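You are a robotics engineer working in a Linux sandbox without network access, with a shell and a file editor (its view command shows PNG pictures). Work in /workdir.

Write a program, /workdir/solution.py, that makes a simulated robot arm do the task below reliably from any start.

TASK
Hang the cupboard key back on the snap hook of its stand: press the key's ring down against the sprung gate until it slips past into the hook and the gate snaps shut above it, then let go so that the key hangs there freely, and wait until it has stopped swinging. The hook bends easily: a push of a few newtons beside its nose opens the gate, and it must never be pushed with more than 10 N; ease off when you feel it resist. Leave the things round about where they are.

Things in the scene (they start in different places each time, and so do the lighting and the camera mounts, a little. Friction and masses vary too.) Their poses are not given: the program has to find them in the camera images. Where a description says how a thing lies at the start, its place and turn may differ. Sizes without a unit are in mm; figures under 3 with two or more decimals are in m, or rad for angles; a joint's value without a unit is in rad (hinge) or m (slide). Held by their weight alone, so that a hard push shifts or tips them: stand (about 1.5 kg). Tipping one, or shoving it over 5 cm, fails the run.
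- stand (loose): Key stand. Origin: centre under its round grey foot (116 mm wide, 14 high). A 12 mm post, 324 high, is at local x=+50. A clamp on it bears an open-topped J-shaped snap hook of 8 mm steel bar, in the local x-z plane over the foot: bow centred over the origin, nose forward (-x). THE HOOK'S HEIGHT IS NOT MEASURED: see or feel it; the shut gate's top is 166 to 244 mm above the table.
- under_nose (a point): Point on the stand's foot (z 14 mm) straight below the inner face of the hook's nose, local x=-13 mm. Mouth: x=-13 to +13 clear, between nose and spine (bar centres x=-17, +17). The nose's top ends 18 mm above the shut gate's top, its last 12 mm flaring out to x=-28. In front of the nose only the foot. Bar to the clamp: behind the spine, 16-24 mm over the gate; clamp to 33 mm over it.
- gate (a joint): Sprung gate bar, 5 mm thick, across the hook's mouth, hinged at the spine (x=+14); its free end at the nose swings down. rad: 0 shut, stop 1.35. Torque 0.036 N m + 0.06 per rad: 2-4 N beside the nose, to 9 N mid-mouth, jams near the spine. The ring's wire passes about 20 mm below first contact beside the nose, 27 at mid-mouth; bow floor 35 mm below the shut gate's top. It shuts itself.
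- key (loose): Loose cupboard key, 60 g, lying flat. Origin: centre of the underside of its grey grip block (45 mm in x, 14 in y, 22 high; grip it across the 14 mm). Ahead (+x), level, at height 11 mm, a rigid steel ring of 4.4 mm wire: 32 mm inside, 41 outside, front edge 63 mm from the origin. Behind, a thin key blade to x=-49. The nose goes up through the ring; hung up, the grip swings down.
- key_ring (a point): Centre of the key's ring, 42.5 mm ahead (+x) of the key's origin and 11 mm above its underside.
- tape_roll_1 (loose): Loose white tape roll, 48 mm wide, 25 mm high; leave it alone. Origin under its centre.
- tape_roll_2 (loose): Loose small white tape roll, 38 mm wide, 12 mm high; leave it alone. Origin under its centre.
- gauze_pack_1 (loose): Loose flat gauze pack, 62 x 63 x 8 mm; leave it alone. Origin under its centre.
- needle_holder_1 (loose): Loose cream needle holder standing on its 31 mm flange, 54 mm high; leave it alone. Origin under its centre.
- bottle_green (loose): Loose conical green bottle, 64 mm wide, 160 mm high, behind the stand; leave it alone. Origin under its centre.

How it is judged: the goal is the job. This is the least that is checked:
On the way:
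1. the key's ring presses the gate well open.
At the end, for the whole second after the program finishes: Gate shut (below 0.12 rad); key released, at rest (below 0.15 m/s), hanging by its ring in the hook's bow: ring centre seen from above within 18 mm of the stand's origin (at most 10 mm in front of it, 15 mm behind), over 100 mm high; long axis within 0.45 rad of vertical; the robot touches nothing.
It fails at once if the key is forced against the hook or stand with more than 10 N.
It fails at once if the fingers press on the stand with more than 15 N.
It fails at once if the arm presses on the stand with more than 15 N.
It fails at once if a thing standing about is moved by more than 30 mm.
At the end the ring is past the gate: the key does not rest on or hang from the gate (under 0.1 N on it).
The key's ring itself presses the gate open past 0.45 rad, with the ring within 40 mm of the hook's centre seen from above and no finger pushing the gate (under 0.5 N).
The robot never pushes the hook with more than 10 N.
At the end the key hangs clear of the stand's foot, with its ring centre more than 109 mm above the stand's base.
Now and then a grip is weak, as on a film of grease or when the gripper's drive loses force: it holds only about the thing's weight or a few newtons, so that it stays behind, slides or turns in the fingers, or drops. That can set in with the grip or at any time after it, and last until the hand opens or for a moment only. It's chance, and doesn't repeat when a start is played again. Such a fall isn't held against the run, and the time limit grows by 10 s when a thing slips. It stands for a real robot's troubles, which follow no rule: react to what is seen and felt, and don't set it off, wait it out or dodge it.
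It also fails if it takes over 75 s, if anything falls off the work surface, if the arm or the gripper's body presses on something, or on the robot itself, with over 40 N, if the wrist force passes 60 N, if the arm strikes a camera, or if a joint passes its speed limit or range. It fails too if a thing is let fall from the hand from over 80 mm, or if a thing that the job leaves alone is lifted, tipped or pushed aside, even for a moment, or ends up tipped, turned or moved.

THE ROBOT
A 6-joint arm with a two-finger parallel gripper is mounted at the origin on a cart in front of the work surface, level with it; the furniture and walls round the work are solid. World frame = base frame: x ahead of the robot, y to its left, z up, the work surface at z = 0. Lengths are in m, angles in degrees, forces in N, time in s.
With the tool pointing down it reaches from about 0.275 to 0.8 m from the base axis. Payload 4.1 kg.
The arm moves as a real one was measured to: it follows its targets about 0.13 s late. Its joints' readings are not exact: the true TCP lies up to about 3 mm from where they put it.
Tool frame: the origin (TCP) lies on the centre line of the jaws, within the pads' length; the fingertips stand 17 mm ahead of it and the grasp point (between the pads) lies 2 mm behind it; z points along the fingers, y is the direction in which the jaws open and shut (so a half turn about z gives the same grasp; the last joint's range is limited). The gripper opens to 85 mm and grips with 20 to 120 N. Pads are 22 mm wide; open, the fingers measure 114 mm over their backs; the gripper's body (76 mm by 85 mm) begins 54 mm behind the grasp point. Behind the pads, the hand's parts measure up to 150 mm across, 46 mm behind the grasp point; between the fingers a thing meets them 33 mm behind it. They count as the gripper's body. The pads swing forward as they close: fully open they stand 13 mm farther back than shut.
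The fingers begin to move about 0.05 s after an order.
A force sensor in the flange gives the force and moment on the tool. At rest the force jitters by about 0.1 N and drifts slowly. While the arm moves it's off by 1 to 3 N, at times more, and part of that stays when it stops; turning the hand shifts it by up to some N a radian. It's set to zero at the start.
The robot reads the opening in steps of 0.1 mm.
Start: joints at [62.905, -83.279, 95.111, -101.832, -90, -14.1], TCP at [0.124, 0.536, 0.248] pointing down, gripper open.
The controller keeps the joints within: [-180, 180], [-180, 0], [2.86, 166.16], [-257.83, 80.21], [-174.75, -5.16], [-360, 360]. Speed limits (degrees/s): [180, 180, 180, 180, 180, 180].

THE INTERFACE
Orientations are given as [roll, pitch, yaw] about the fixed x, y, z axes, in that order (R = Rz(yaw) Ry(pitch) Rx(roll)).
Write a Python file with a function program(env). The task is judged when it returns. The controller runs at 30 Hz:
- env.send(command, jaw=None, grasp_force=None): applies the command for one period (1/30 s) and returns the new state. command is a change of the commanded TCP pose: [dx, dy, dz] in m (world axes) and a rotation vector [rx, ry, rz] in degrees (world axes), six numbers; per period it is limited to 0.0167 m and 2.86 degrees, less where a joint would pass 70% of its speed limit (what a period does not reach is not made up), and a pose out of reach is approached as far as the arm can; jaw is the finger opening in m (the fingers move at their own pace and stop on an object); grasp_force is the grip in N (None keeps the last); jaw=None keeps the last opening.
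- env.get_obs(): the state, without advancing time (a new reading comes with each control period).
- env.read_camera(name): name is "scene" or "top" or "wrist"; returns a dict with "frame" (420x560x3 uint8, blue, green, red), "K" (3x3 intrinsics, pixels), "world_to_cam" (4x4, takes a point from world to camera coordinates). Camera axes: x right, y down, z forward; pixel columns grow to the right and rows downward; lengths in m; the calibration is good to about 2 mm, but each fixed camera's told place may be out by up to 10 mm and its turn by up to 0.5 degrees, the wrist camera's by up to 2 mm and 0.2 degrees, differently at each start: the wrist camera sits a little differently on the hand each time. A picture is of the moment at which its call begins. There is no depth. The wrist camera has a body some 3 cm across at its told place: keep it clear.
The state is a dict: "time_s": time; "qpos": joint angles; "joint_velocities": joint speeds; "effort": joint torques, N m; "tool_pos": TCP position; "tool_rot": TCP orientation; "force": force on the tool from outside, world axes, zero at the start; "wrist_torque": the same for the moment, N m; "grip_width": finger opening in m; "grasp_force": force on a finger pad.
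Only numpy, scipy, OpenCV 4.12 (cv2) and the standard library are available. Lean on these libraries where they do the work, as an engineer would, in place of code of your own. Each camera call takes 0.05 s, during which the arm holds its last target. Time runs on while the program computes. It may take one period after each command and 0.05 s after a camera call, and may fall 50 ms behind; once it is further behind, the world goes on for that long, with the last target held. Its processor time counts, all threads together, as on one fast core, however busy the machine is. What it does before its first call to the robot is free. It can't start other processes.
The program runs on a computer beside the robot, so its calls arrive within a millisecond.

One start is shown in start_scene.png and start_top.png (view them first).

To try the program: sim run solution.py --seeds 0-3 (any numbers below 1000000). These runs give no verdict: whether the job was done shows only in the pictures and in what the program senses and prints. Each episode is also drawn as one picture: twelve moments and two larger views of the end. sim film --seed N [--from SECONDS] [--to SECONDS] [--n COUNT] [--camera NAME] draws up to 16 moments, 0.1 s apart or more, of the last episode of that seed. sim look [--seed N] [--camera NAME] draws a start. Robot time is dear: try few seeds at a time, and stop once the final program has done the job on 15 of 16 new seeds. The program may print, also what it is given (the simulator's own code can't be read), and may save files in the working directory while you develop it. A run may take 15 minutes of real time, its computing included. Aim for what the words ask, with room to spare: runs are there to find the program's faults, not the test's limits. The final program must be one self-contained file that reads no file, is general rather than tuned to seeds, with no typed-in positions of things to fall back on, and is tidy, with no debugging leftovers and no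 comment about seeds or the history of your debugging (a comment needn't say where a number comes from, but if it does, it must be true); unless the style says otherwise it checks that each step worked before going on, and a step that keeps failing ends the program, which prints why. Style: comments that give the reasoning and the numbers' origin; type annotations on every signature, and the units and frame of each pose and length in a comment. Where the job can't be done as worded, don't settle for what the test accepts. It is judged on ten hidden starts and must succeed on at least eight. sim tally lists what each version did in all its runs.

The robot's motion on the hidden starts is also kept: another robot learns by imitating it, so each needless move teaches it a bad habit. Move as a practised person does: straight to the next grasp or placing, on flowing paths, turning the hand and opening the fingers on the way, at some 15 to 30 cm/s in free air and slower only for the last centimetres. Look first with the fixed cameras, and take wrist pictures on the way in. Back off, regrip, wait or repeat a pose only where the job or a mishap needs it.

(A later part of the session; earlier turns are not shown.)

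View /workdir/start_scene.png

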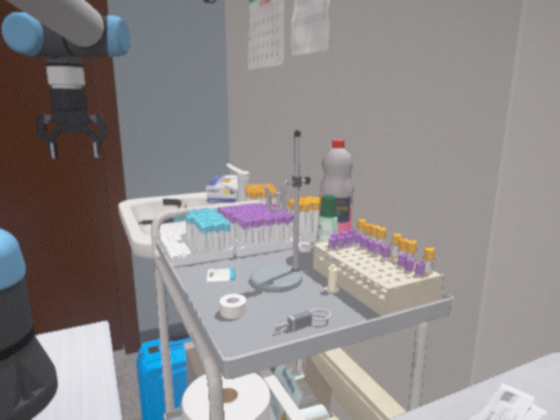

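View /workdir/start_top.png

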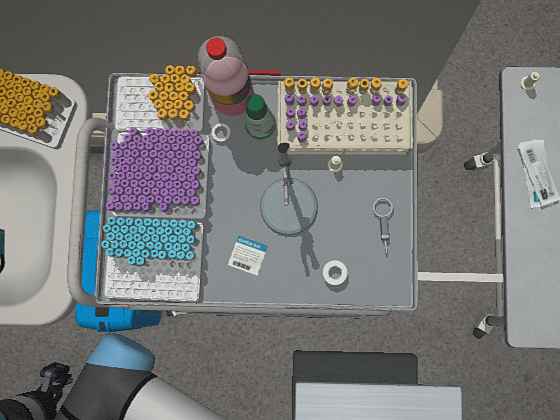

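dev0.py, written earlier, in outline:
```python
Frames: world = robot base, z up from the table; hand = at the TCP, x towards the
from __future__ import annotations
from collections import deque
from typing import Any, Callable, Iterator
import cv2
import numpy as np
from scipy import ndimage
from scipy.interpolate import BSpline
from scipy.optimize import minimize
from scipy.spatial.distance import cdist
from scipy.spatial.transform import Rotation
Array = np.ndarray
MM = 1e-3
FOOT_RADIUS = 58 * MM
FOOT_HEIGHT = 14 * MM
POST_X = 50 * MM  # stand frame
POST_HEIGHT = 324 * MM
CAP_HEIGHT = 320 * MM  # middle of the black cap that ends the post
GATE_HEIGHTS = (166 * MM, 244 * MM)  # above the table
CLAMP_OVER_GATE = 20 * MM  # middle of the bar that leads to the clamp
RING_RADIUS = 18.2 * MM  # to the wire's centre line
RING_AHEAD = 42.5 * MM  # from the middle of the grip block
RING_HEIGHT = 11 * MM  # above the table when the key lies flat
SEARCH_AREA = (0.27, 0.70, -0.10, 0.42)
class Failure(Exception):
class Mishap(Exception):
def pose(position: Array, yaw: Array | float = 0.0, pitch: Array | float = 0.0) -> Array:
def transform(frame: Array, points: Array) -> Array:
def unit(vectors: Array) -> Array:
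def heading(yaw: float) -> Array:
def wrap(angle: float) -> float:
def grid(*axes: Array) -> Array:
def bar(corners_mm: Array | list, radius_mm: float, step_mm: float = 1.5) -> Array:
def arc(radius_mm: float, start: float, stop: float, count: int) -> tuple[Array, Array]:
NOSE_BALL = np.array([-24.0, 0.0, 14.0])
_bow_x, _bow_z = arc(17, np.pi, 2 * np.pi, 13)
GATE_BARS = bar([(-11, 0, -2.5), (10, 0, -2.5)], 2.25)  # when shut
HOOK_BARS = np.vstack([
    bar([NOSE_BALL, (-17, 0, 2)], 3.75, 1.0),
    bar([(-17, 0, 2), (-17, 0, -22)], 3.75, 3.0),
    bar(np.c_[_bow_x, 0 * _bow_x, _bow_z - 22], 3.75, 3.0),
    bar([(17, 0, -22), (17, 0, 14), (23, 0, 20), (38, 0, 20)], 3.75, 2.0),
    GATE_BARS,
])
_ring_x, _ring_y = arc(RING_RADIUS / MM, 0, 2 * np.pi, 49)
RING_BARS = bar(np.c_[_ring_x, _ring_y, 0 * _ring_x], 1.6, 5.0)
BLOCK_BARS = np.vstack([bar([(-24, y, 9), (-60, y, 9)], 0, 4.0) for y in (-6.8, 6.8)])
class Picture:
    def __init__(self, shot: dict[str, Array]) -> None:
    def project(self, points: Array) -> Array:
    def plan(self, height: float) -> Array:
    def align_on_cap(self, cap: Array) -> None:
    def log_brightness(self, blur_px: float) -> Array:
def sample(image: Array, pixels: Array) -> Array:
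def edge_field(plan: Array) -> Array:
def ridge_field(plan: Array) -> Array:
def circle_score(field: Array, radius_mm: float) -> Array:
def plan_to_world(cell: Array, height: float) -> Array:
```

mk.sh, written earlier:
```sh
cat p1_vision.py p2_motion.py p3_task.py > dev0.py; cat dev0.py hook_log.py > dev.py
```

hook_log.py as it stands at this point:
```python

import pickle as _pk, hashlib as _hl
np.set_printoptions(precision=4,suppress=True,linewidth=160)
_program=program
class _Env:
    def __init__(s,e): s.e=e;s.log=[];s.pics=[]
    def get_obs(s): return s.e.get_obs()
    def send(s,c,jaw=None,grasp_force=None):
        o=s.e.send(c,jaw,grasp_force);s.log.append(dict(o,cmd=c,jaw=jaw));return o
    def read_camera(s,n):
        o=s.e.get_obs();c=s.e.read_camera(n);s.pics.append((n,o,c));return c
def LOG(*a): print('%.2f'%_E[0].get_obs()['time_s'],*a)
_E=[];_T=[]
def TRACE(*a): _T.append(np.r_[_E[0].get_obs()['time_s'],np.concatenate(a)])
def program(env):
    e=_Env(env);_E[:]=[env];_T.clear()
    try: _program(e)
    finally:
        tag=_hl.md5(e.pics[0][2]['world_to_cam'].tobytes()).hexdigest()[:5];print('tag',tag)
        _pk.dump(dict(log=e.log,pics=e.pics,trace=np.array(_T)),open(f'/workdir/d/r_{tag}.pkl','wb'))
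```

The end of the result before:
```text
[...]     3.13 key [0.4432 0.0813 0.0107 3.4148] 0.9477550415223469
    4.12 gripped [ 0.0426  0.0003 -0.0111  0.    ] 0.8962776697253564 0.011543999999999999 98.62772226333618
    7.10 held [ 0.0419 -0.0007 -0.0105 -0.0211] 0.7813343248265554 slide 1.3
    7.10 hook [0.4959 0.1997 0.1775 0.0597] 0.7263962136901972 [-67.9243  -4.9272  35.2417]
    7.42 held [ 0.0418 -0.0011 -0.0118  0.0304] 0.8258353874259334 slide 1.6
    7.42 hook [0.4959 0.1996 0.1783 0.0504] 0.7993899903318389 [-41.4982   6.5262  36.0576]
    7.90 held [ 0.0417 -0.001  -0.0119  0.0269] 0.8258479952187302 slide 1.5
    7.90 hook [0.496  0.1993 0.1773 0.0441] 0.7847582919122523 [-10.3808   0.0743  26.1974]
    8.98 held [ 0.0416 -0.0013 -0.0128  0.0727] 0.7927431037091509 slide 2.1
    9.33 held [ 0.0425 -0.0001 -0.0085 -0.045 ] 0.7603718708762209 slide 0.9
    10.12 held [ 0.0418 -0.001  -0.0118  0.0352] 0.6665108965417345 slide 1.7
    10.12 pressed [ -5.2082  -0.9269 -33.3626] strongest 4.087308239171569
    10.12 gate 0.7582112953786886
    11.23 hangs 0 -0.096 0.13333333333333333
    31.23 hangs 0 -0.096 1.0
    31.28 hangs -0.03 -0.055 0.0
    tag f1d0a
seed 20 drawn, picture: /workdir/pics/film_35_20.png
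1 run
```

```bash
cd /workdir; rm d/r_*; python3 - <<'E'
s=open('hook_log.py').read()
s=s.replace("s.pics.append((n,o,c));return c","s.pics.append((n,o,c if len(s.pics)<45 or n!='wrist' else dict(c,frame=c['frame'][:210,220:400].copy())));return c")
open('hook_log.py','w').write(s)
E
sh mk.sh; sim run dev.py --seeds 20 | grep -vE "hook \[|key \["; sim run dev.py --seeds 11 | grep -vE "key \["
```

```text
seed 20: ran (32.63 s, 0.22 s of it while the program computed)
  peaks (forces smoothed over 0.04 s; joint_speed as a share of its limit): {'wrist_N': 6.91, 'joint_speed': 0.54}
  printed:
    0.10 coarse [ 0.497   0.194   0.1775 -0.0349] [0.441  0.069  0.011  3.3859]
    0.10 lean 0.0 [0.0507 0.0556 0.0468 0.0608 0.0445 0.0395 0.0245]
    4.12 gripped [ 0.0426  0.0003 -0.0111  0.    ] 0.8962776697253564 0.011543999999999999 98.62772226333618
    7.10 held [ 0.0419 -0.0007 -0.0105 -0.0211] 0.7813343248265554 slide 1.3
    7.42 held [ 0.0418 -0.0011 -0.0118  0.0304] 0.8258353874259334 slide 1.6
    7.90 held [ 0.0417 -0.001  -0.0119  0.0269] 0.8258479952187302 slide 1.5
    8.98 held [ 0.0416 -0.0013 -0.0128  0.0727] 0.7927431037091509 slide 2.1
    9.33 held [ 0.0425 -0.0001 -0.0085 -0.045 ] 0.7603718708762209 slide 0.9
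    10.12 held [ 0.0418 -0.001  -0.0118  0.0352] 0.6665108965417345 slide 1.7
    10.12 pressed [ -5.2082  -0.9269 -33.3626] strongest 4.087308239171569
    10.12 gate 0.7582112953786886
    11.23 hangs 0 -0.096 0.13333333333333333
    31.23 hangs 0 -0.096 1.0
    31.28 hangs -0.03 -0.055 0.0
    tag f1d0a
seed 20 drawn, picture: /workdir/pics/film_36_20.png
1 run
seed 11: ran (11.14 s, 0.19 s of it while the program computed)
  peaks (forces smoothed over 0.04 s; joint_speed as a share of its limit): {'wrist_N': 7.54, 'joint_speed': 0.36}
  printed:
    0.15 coarse [ 0.431   0.177   0.1805 -0.384 ] [0.444  0.038  0.011  3.9444]
    0.15 lean 0.0 [ 0.0289  0.041   0.0143  0.0448  0.0021 -0.0184 -0.0303]
    4.67 gripped [ 0.0442 -0.0004 -0.0121 -0.    ] 0.9013237324926704 0.011543999999999999 98.87241125106812
    6.53 held [ 0.0439 -0.     -0.0125  0.0062] 0.9235981205802986 slide 0.5
    6.53 hook [ 0.4416  0.1831  0.1805 -0.4229] 0.6487876387609364 [-77.563  -50.9935   2.4796]
    6.64 held [ 0.0439 -0.0001 -0.0129  0.0269] 0.9208076077524421 slide 0.5
    6.64 hook [ 0.4433  0.1819  0.1829 -0.3769] 0.6174449968556877 [-66.1867 -36.3752  13.8277]
    6.86 held [ 0.0441  0.     -0.0119 -0.0105] 0.9068877814161836 slide 0.5
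    6.86 hook [ 0.4423  0.1816  0.1862 -0.3691] 0.6432262533880451 [-59.8764 -14.131   26.175 ]
    7.17 held [ 0.0441 -0.0001 -0.0122  0.0295] 0.9236610940035926 slide 1.2
    7.17 hook [ 0.4421  0.1812  0.1864 -0.3819] 0.6816213844997766 [-40.0422   0.0845  34.7482]
    7.62 held [ 0.0441 -0.     -0.0123  0.0162] 0.9405385893857968 slide 0.6
    7.62 hook [ 0.4423  0.1815  0.1862 -0.3712] 0.6554182615687287 [-10.2821   0.0374  26.5479]
    8.68 held [ 0.044  -0.     -0.0124  0.0056] 0.937610017557418 slide 0.4
    9.09 held [ 0.0444 -0.0001 -0.009  -0.0783] 0.9320583235791633 slide 0.5
    9.84 held [ 0.0446 -0.     -0.0025 -0.2411] 0.834282848601002 slide 1.2
    9.84 pressed [ -4.7505   0.1086 -19.0526] strongest 3.7259007211207407
    Stopped: the ring did not get past the gate (largest push 3.7 N).
    tag ed07b
seed 11 drawn, picture: /workdir/pics/film_37_11.png
1 run
```

```bash
cd /workdir; cat > t7.py <<'E'
from dev0 import *
import pickle
np.set_printoptions(precision=2,suppress=True,linewidth=160)
ims=[]
for tag,hook in (('ed07b',[0.4423,0.1815,0.1862,-0.3712]),('f1d0a',[0.496,0.1993,0.1773,0.0441])):
    d=pickle.load(open(f'd/r_{tag}.pkl','rb'));H=level_frames(np.array(hook))
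    L={round(o['time_s'],3):o for o in d['log']}
    for r in d['trace'][10::2]: o=L[round(r[0],3)];print(r,o['grip_width'],round(o['grasp_force']))
    W=[(o['time_s'],Picture(c)) for n,o,c in d['pics'] if n=='wrist']
    row=[]
    for i in ((4,6,7,10) if tag=='ed07b' else (2,3,5,8)):
        p=W[i][1];x,y=250,20
        im=cv2.resize(p.frame[y:y+230,x:x+120],None,fx=4,fy=4,interpolation=cv2.INTER_CUBIC)
        try:
          o=Outline(p,H,HOOK_BARS,NOSE_BALL);px=p.project(transform(H,o.points))
          for q in px: cv2.circle(im,tuple(((q-[x,y]+.5)*4).astype(int)),1,(0,0,255),-1)
        except Mishap: pass
        D=Outline._edge_distances(p.frame[y:y+230,x:x+120]).min(0)==0
        for r,c in np.argwhere(D): im[r*4+1:r*4+3,c*4+1:c*4+3]=(0,200,0)
        row.append(im)
    ims.append(np.hstack(row))
cv2.imwrite('a.png',np.vstack(ims))
W=[(t,p) for t,p in W if t>11 and p.frame.shape[0]==210]
P=[cv2.GaussianBlur(p.frame[:150],(0,0),2) for t,p in W]
for i in range(3,len(P),4):
    D=np.ptp(np.array(P[i-3:i+1]),axis=0).max(-1);print(round(W[i][0],1),(D>6).sum(),(D>12).sum(),D.max(),end=' | ')
E
python3 t7.py
```

View /workdir/a.png

```text
[ 7.99 -8.54 -0.03 13.11  0.46  0.18  0.37 -0.   -0.    0.02] 0.013319999999999999 26
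[ 8.06 -8.6  -0.04 10.53  0.71  0.26  0.54 -0.01  0.    0.02] 0.013319999999999999 26
[ 8.12 -8.59 -0.01  8.56  1.26  0.05  0.45 -0.   -0.    0.02] 0.013319999999999999 26
[ 8.19 -8.64 -0.02  6.75  0.73  0.34  0.09 -0.   -0.    0.02] 0.013319999999999999 26
[ 8.26 -8.68 -0.01  5.06  0.66 -0.3   0.59 -0.01 -0.01  0.01] 0.013319999999999999 26
[ 8.32 -8.71 -0.01  3.39  1.37 -0.23 -0.16 -0.01 -0.01  0.01] 0.013319999999999999 26
[ 8.39 -8.74 -0.02  1.73 -0.03 -0.45  0.55 -0.   -0.01  0.01] 0.013319999999999999 26
[ 8.46 -8.77 -0.01  0.09  0.08  0.21  0.2  -0.01  0.    0.02] 0.013319999999999999 26
[ 8.53 -8.81 -0.01 -1.57  0.38  0.41 -0.63 -0.01 -0.    0.02] 0.013319999999999999 26
[ 8.59 -8.85 -0.01 -3.21 -0.22  0.37 -0.03 -0.01 -0.01  0.03] 0.013319999999999999 26
[ 8.71 -9.03 -0.05 -5.81 -0.3  -0.12 -0.09 -0.01 -0.    0.02] 0.013319999999999999 26
[ 8.78 -9.03 -0.02 -6.86  0.19  0.27  0.49 -0.   -0.01  0.02] 0.013319999999999999 26
[ 8.84 -9.04 -0.01 -8.2   0.07 -0.03  1.51  0.01 -0.    0.02] 0.013319999999999999 26
[ 8.91 -9.07 -0.   -9.74  0.52 -0.09  0.69 -0.   -0.01  0.02] 0.013319999999999999 26
[  8.97  -9.1   -0.   -11.38  -0.05  -0.23   0.75  -0.01  -0.01   0.01] 0.013319999999999999 26
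[  9.04  -9.12  -0.01 -13.05   0.2   -0.69   1.16   0.    -0.01   0.02] 0.013319999999999999 26
[  9.16  -8.89  -0.05 -10.54   0.93  -0.36   0.95  -0.    -0.01   0.02] 0.013319999999999999 26
[  9.22  -8.84  -0.03 -11.85   0.8   -0.24   1.66  -0.01  -0.01   0.01] 0.013319999999999999 26
[  9.29  -8.75  -0.04 -13.71   0.67   0.75   0.53  -0.01   0.     0.01] 0.013319999999999999 26
[  9.36  -8.57  -0.03 -15.95   0.13   0.65   0.48  -0.01   0.     0.02] 0.013319999999999999 26
[  9.43  -8.2    0.01 -18.33  -1.22   0.84   2.18   0.01   0.03   0.03] 0.011396 100
[  9.49  -7.72   0.04 -20.77  -0.58   0.84   1.66   0.02   0.11   0.02] 0.011396 101
[  9.56  -7.12   0.06 -23.08  -0.82   0.15   2.02   0.04   0.21   0.03] 0.011396 101
[  9.62  -6.39   0.07 -25.14  -1.67   0.64   2.45   0.06   0.29   0.04] 0.011396 101
[  9.69  -5.53   0.08 -26.83  -2.34   0.83   3.12   0.07   0.4    0.04] 0.011396 101
[ 8.27 -8.55  0.01 13.16 -0.44 -0.67 -0.25 -0.04 -0.03  0.09] 0.011543999999999999 98
[ 8.33 -8.61  0.   10.58 -0.36 -0.64  0.02 -0.04 -0.02  0.11] 0.011543999999999999 98
[ 8.4  -8.61 -0.01  8.57 -0.16 -0.59 -0.05 -0.05 -0.04  0.11] 0.011543999999999999 98
[ 8.47 -8.64 -0.01  6.78  0.04 -0.85 -0.07 -0.05 -0.04  0.12] 0.011543999999999999 98
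[ 8.53 -8.68 -0.    5.08 -0.27 -0.28 -1.22 -0.03 -0.03  0.1 ] 0.011543999999999999 98
[ 8.6  -8.71 -0.    3.4  -0.45 -0.28 -0.14 -0.04 -0.03  0.1 ] 0.011543999999999999 98
[ 8.67 -8.74 -0.01  1.76 -0.32 -0.63  0.02 -0.04 -0.03  0.11] 0.011543999999999999 98
[ 8.73 -8.78 -0.    0.11 -0.7  -0.62  1.04 -0.04 -0.06  0.11] 0.011543999999999999 98
[ 8.8  -8.74  0.01 -1.4  -1.09 -0.17  1.39 -0.02 -0.04  0.12] 0.011543999999999999 98
[ 8.87 -8.77  0.02 -3.03 -0.72 -1.22  2.35 -0.02 -0.09  0.12] 0.011543999999999999 98
[ 8.93 -8.76  0.02 -4.63 -1.08 -0.2   2.02 -0.   -0.15  0.11] 0.011543999999999999 98
[ 9.05 -9.04 -0.2  -8.76  0.06 -0.75  2.27  0.01 -0.09  0.12] 0.011543999999999999 98
[ 9.12 -9.02 -0.18 -9.88  0.06 -0.55  2.85  0.03 -0.06  0.12] 0.011543999999999999 98
[  9.18  -9.06  -0.15 -11.23  -1.76   0.35   2.32   0.03  -0.02   0.11] 0.011543999999999999 98
[  9.25  -9.09  -0.12 -12.6   -1.07   0.09   2.72   0.04   0.02   0.12] 0.011543999999999999 98
[ 9.37 -8.2   1.08 -8.32 -0.99 -0.46  3.58  0.05  0.09  0.14] 0.011543999999999999 98
[ 9.43 -8.18  1.1  -9.22 -1.13 -0.4   3.81  0.06  0.1   0.16] 0.011543999999999999 98
[  9.5   -8.19   1.07 -10.65  -1.68   0.53   2.88   0.08   0.15   0.14] 0.011543999999999999 98
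[  9.57  -8.22   0.98 -12.73  -1.24  -0.16   2.85   0.06   0.27   0.14] 0.011543999999999999 98
[  9.63  -8.25   0.83 -15.34  -3.39  -0.14   1.6    0.12   0.59   0.14] 0.011543999999999999 98
[  9.7   -8.25   0.64 -18.3   -0.57  -0.54   0.49   0.03   0.02   0.13] 0.011543999999999999 98
[  9.77  -7.61   0.37 -20.83   0.15  -0.68   0.29  -0.05  -0.03   0.11] 0.011543999999999999 98
[  9.83  -7.09   0.19 -23.33  -0.57  -0.25   0.09  -0.03  -0.03   0.1 ] 0.011543999999999999 98
[  9.9   -6.39   0.06 -25.4   -0.53  -0.84   0.58  -0.06  -0.     0.09] 0.011543999999999999 98
[  9.97  -5.51   0.02 -27.03  -0.16  -0.3    0.12  -0.05  -0.02   0.11] 0.011543999999999999 98
16.6 2079 1528 83 | 17.2 1940 1367 71 | 17.8 1825 1230 63 | 18.4 1550 960 45 | 19.0 1133 657 37 | 19.6 841 372 23 | 20.2 284 39 20 | 20.8 0 0 2 | 21.4 0 0 2 | 22.0 0 0 2 | 22.6 0 0 2 | 23.2 0 0 2 | 23.8 0 0 2 | 24.4 0 0 1 | 25.0 0 0 2 | 25.6 0 0 1 | 26.2 0 0 2 | 26.8 0 0 2 | 27.4 0 0 2 | 28.0 0 0 2 | 28.6 0 0 3 | 29.2 0 0 1 | 29.8 0 0 2 | 30.4 0 0 2 | 31.0 0 0 2 |
```

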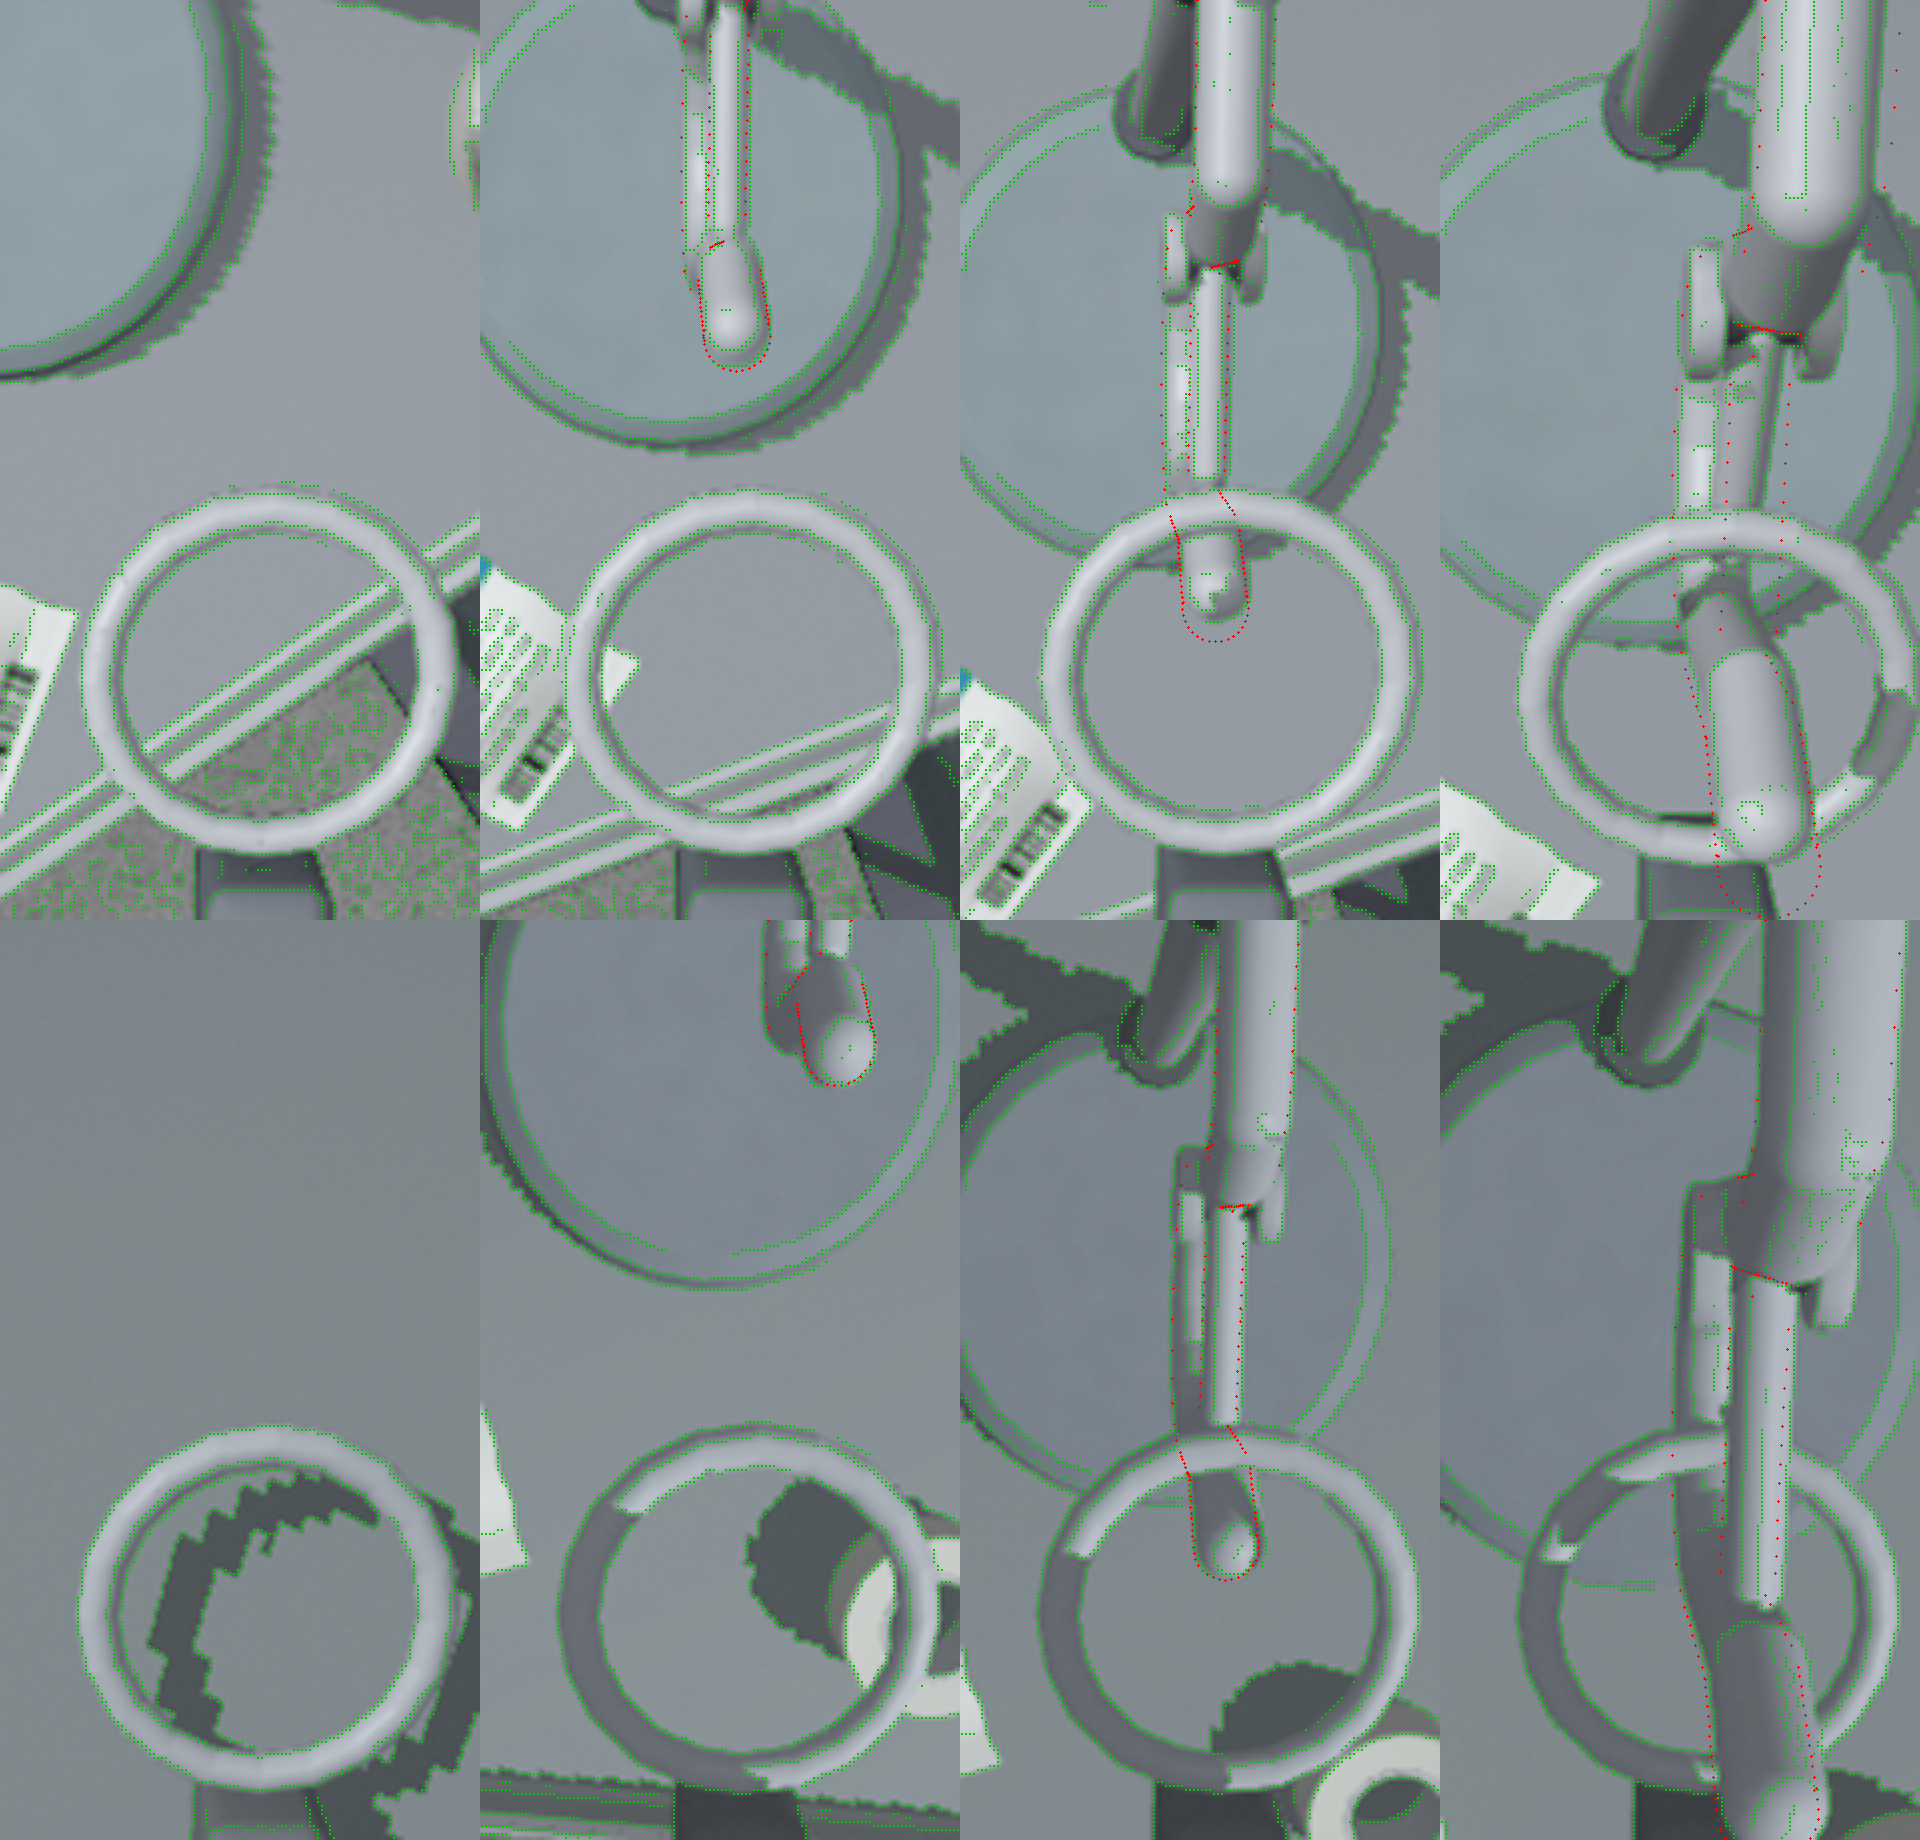

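```bash
cd /workdir; cat > t8.py <<'E'
from dev0 import *
import pickle
np.set_printoptions(precision=4,suppress=True,linewidth=160)
for tag,hook,idx in (('ed07b',[0.4423,0.1815,0.18,-0.3712],range(3,8)),('f1d0a',[0.496,0.1993,0.1773,0.0441],range(3,6))):
    d=pickle.load(open(f'd/r_{tag}.pkl','rb'));hook=np.array(hook);H=level_frames(hook)
    if tag=='ed07b':print([(round(o['time_s'],2),round(o['grasp_force'])) for o in d['log'] if 4.4<o['time_s']<8.1][::3])
    W=[Picture(c) for n,o,c in d['pics'] if n=='wrist']
    O=[Outline(W[i],H,HOOK_BARS,NOSE_BALL) for i in idx];print([len(o.points) for o in O])
    r=np.arange(-4,4.1,.4)*MM
    for dz in np.arange(-10,9,2):
        G=hook+grid(r,r,[dz*MM],np.arange(-.06,.061,.02));S=np.array([o.score(level_frames(G),1.5) for o in O]);b=S.mean(0).argmax();print(G[b],S[:,b].mean().round(3),S[:,b].round(2))
E
python3 t8.py
```

```text
[(4.42, 0), (4.52, 0), (4.62, 99), (4.84, 98), (4.94, 98), (5.04, 98), (5.14, 98), (5.24, 98), (5.34, 98), (5.44, 41), (5.54, 27), (5.64, 26), (5.74, 26), (5.84, 26), (5.94, 26), (6.04, 26), (6.14, 26), (6.24, 26), (6.34, 26), (6.44, 26), (6.59, 26), (6.74, 26), (6.89, 26), (6.99, 26), (7.09, 26), (7.24, 26), (7.34, 26), (7.44, 26), (7.54, 26), (7.69, 26), (7.79, 26), (7.89, 26), (7.99, 26), (8.09, 26)]
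[84, 73, 86, 133, 156]
[ 0.4435  0.1799  0.17   -0.3712] 0.522 [0.32 0.37 0.45 0.77 0.69]
[ 0.4423  0.1807  0.172  -0.3912] 0.54 [0.35 0.38 0.6  0.68 0.68]
[ 0.4419  0.1807  0.174  -0.3712] 0.546 [0.34 0.37 0.56 0.75 0.71]
[ 0.4415  0.1807  0.176  -0.3712] 0.547 [0.33 0.38 0.51 0.78 0.73]
[ 0.4419  0.1807  0.178  -0.3712] 0.555 [0.33 0.32 0.58 0.82 0.73]
[ 0.4423  0.1807  0.18   -0.3712] 0.559 [0.36 0.27 0.59 0.84 0.73]
[ 0.4435  0.1815  0.182  -0.3912] 0.596 [0.5  0.63 0.63 0.62 0.6 ]
[ 0.4431  0.1815  0.184  -0.3712] 0.62 [0.59 0.6  0.67 0.65 0.59]
[ 0.4423  0.1815  0.186  -0.3712] 0.654 [0.6  0.64 0.66 0.74 0.62]
[ 0.4419  0.1815  0.188  -0.3712] 0.626 [0.47 0.65 0.7  0.73 0.58]
[77, 130, 154]
[0.4964 0.1981 0.1673 0.0641] 0.642 [0.68 0.66 0.58]
[0.4964 0.1981 0.1693 0.0441] 0.665 [0.69 0.68 0.63]
[0.496  0.1985 0.1713 0.0441] 0.701 [0.69 0.73 0.68]
[0.496  0.1989 0.1733 0.0441] 0.733 [0.73 0.75 0.72]
[0.496  0.1989 0.1753 0.0441] 0.763 [0.74 0.78 0.77]
[0.496  0.1993 0.1773 0.0441] 0.784 [0.77 0.81 0.77]
[0.496  0.1997 0.1793 0.0441] 0.758 [0.77 0.81 0.7 ]
[0.496  0.1997 0.1813 0.0441] 0.74 [0.66 0.83 0.73]
[0.4956 0.2001 0.1833 0.0441] 0.716 [0.74 0.79 0.62]
[0.4952 0.2001 0.1853 0.0441] 0.675 [0.63 0.76 0.63]
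```

```bash
cd /workdir; cat > t9.py <<'E'
from dev0 import *
import pickle
d=pickle.load(open(f'd/r_ed07b.pkl','rb'));hook=np.array([0.4419,0.1807,0.178,-0.3712]);H=level_frames(hook)
W=[(o,Picture(c)) for n,o,c in d['pics'] if n=='wrist'];ims=[]
for i in range(3,11):
    s,p=W[i];o=Outline(p,H,HOOK_BARS,NOSE_BALL);px=p.project(transform(H,o.points));print(s['time_s'],s['joint_velocities'].round(),p.eye.round(4),s['tool_pos'].round(4))
    c=p.project(transform(H,NOSE_BALL[None]*MM))[0].astype(int);x=max(c[0]-60,0);y=max(c[1]-150,0)
    im=cv2.resize(p.frame[y:y+180,x:x+120],None,fx=4,fy=4,interpolation=cv2.INTER_CUBIC)
    for q in px: cv2.circle(im,tuple(((q-[x,y]+.5)*4).astype(int)),1,(0,0,255),-1)
    ims.append(im)
cv2.imwrite('a.png',np.vstack([np.hstack(ims[:4]),np.hstack(ims[4:])]))
E
python3 t9.py
```

View /workdir/a.png

```text
6.475 [ 12.  14. -30.  16.  -0. -64.] [0.3784 0.1607 0.3204] [0.3069 0.2047 0.1956]
6.5917 [  5.   9. -17.   9.  -0. -36.] [0.3916 0.1773 0.3325] [0.3155 0.2126 0.2077]
6.8083 [  1.   8. -15.   7.   0. -27.] [0.4073 0.1941 0.3455] [0.3274 0.2201 0.2207]
7.125 [ -7.   7.  -8.   2.   0. -17.] [0.4293 0.202  0.3584] [0.3473 0.2196 0.2337]
7.575 [-2.  5.  4. -8.  0. -0.] [0.4569 0.1911 0.3503] [0.3747 0.2082 0.2256]
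8.625 [ 0.  1.  3. -4.  0.  0.] [0.4583 0.1909 0.3195] [0.376  0.2073 0.1947]
9.0417 [ 0.  2.  3. -4.  0. -0.] [0.4581 0.191  0.3104] [0.3758 0.2074 0.1856]
9.7917 [-0.  1.  0. -1.  0. -0.] [0.4622 0.1895 0.2901] [0.3799 0.2059 0.1653]
```

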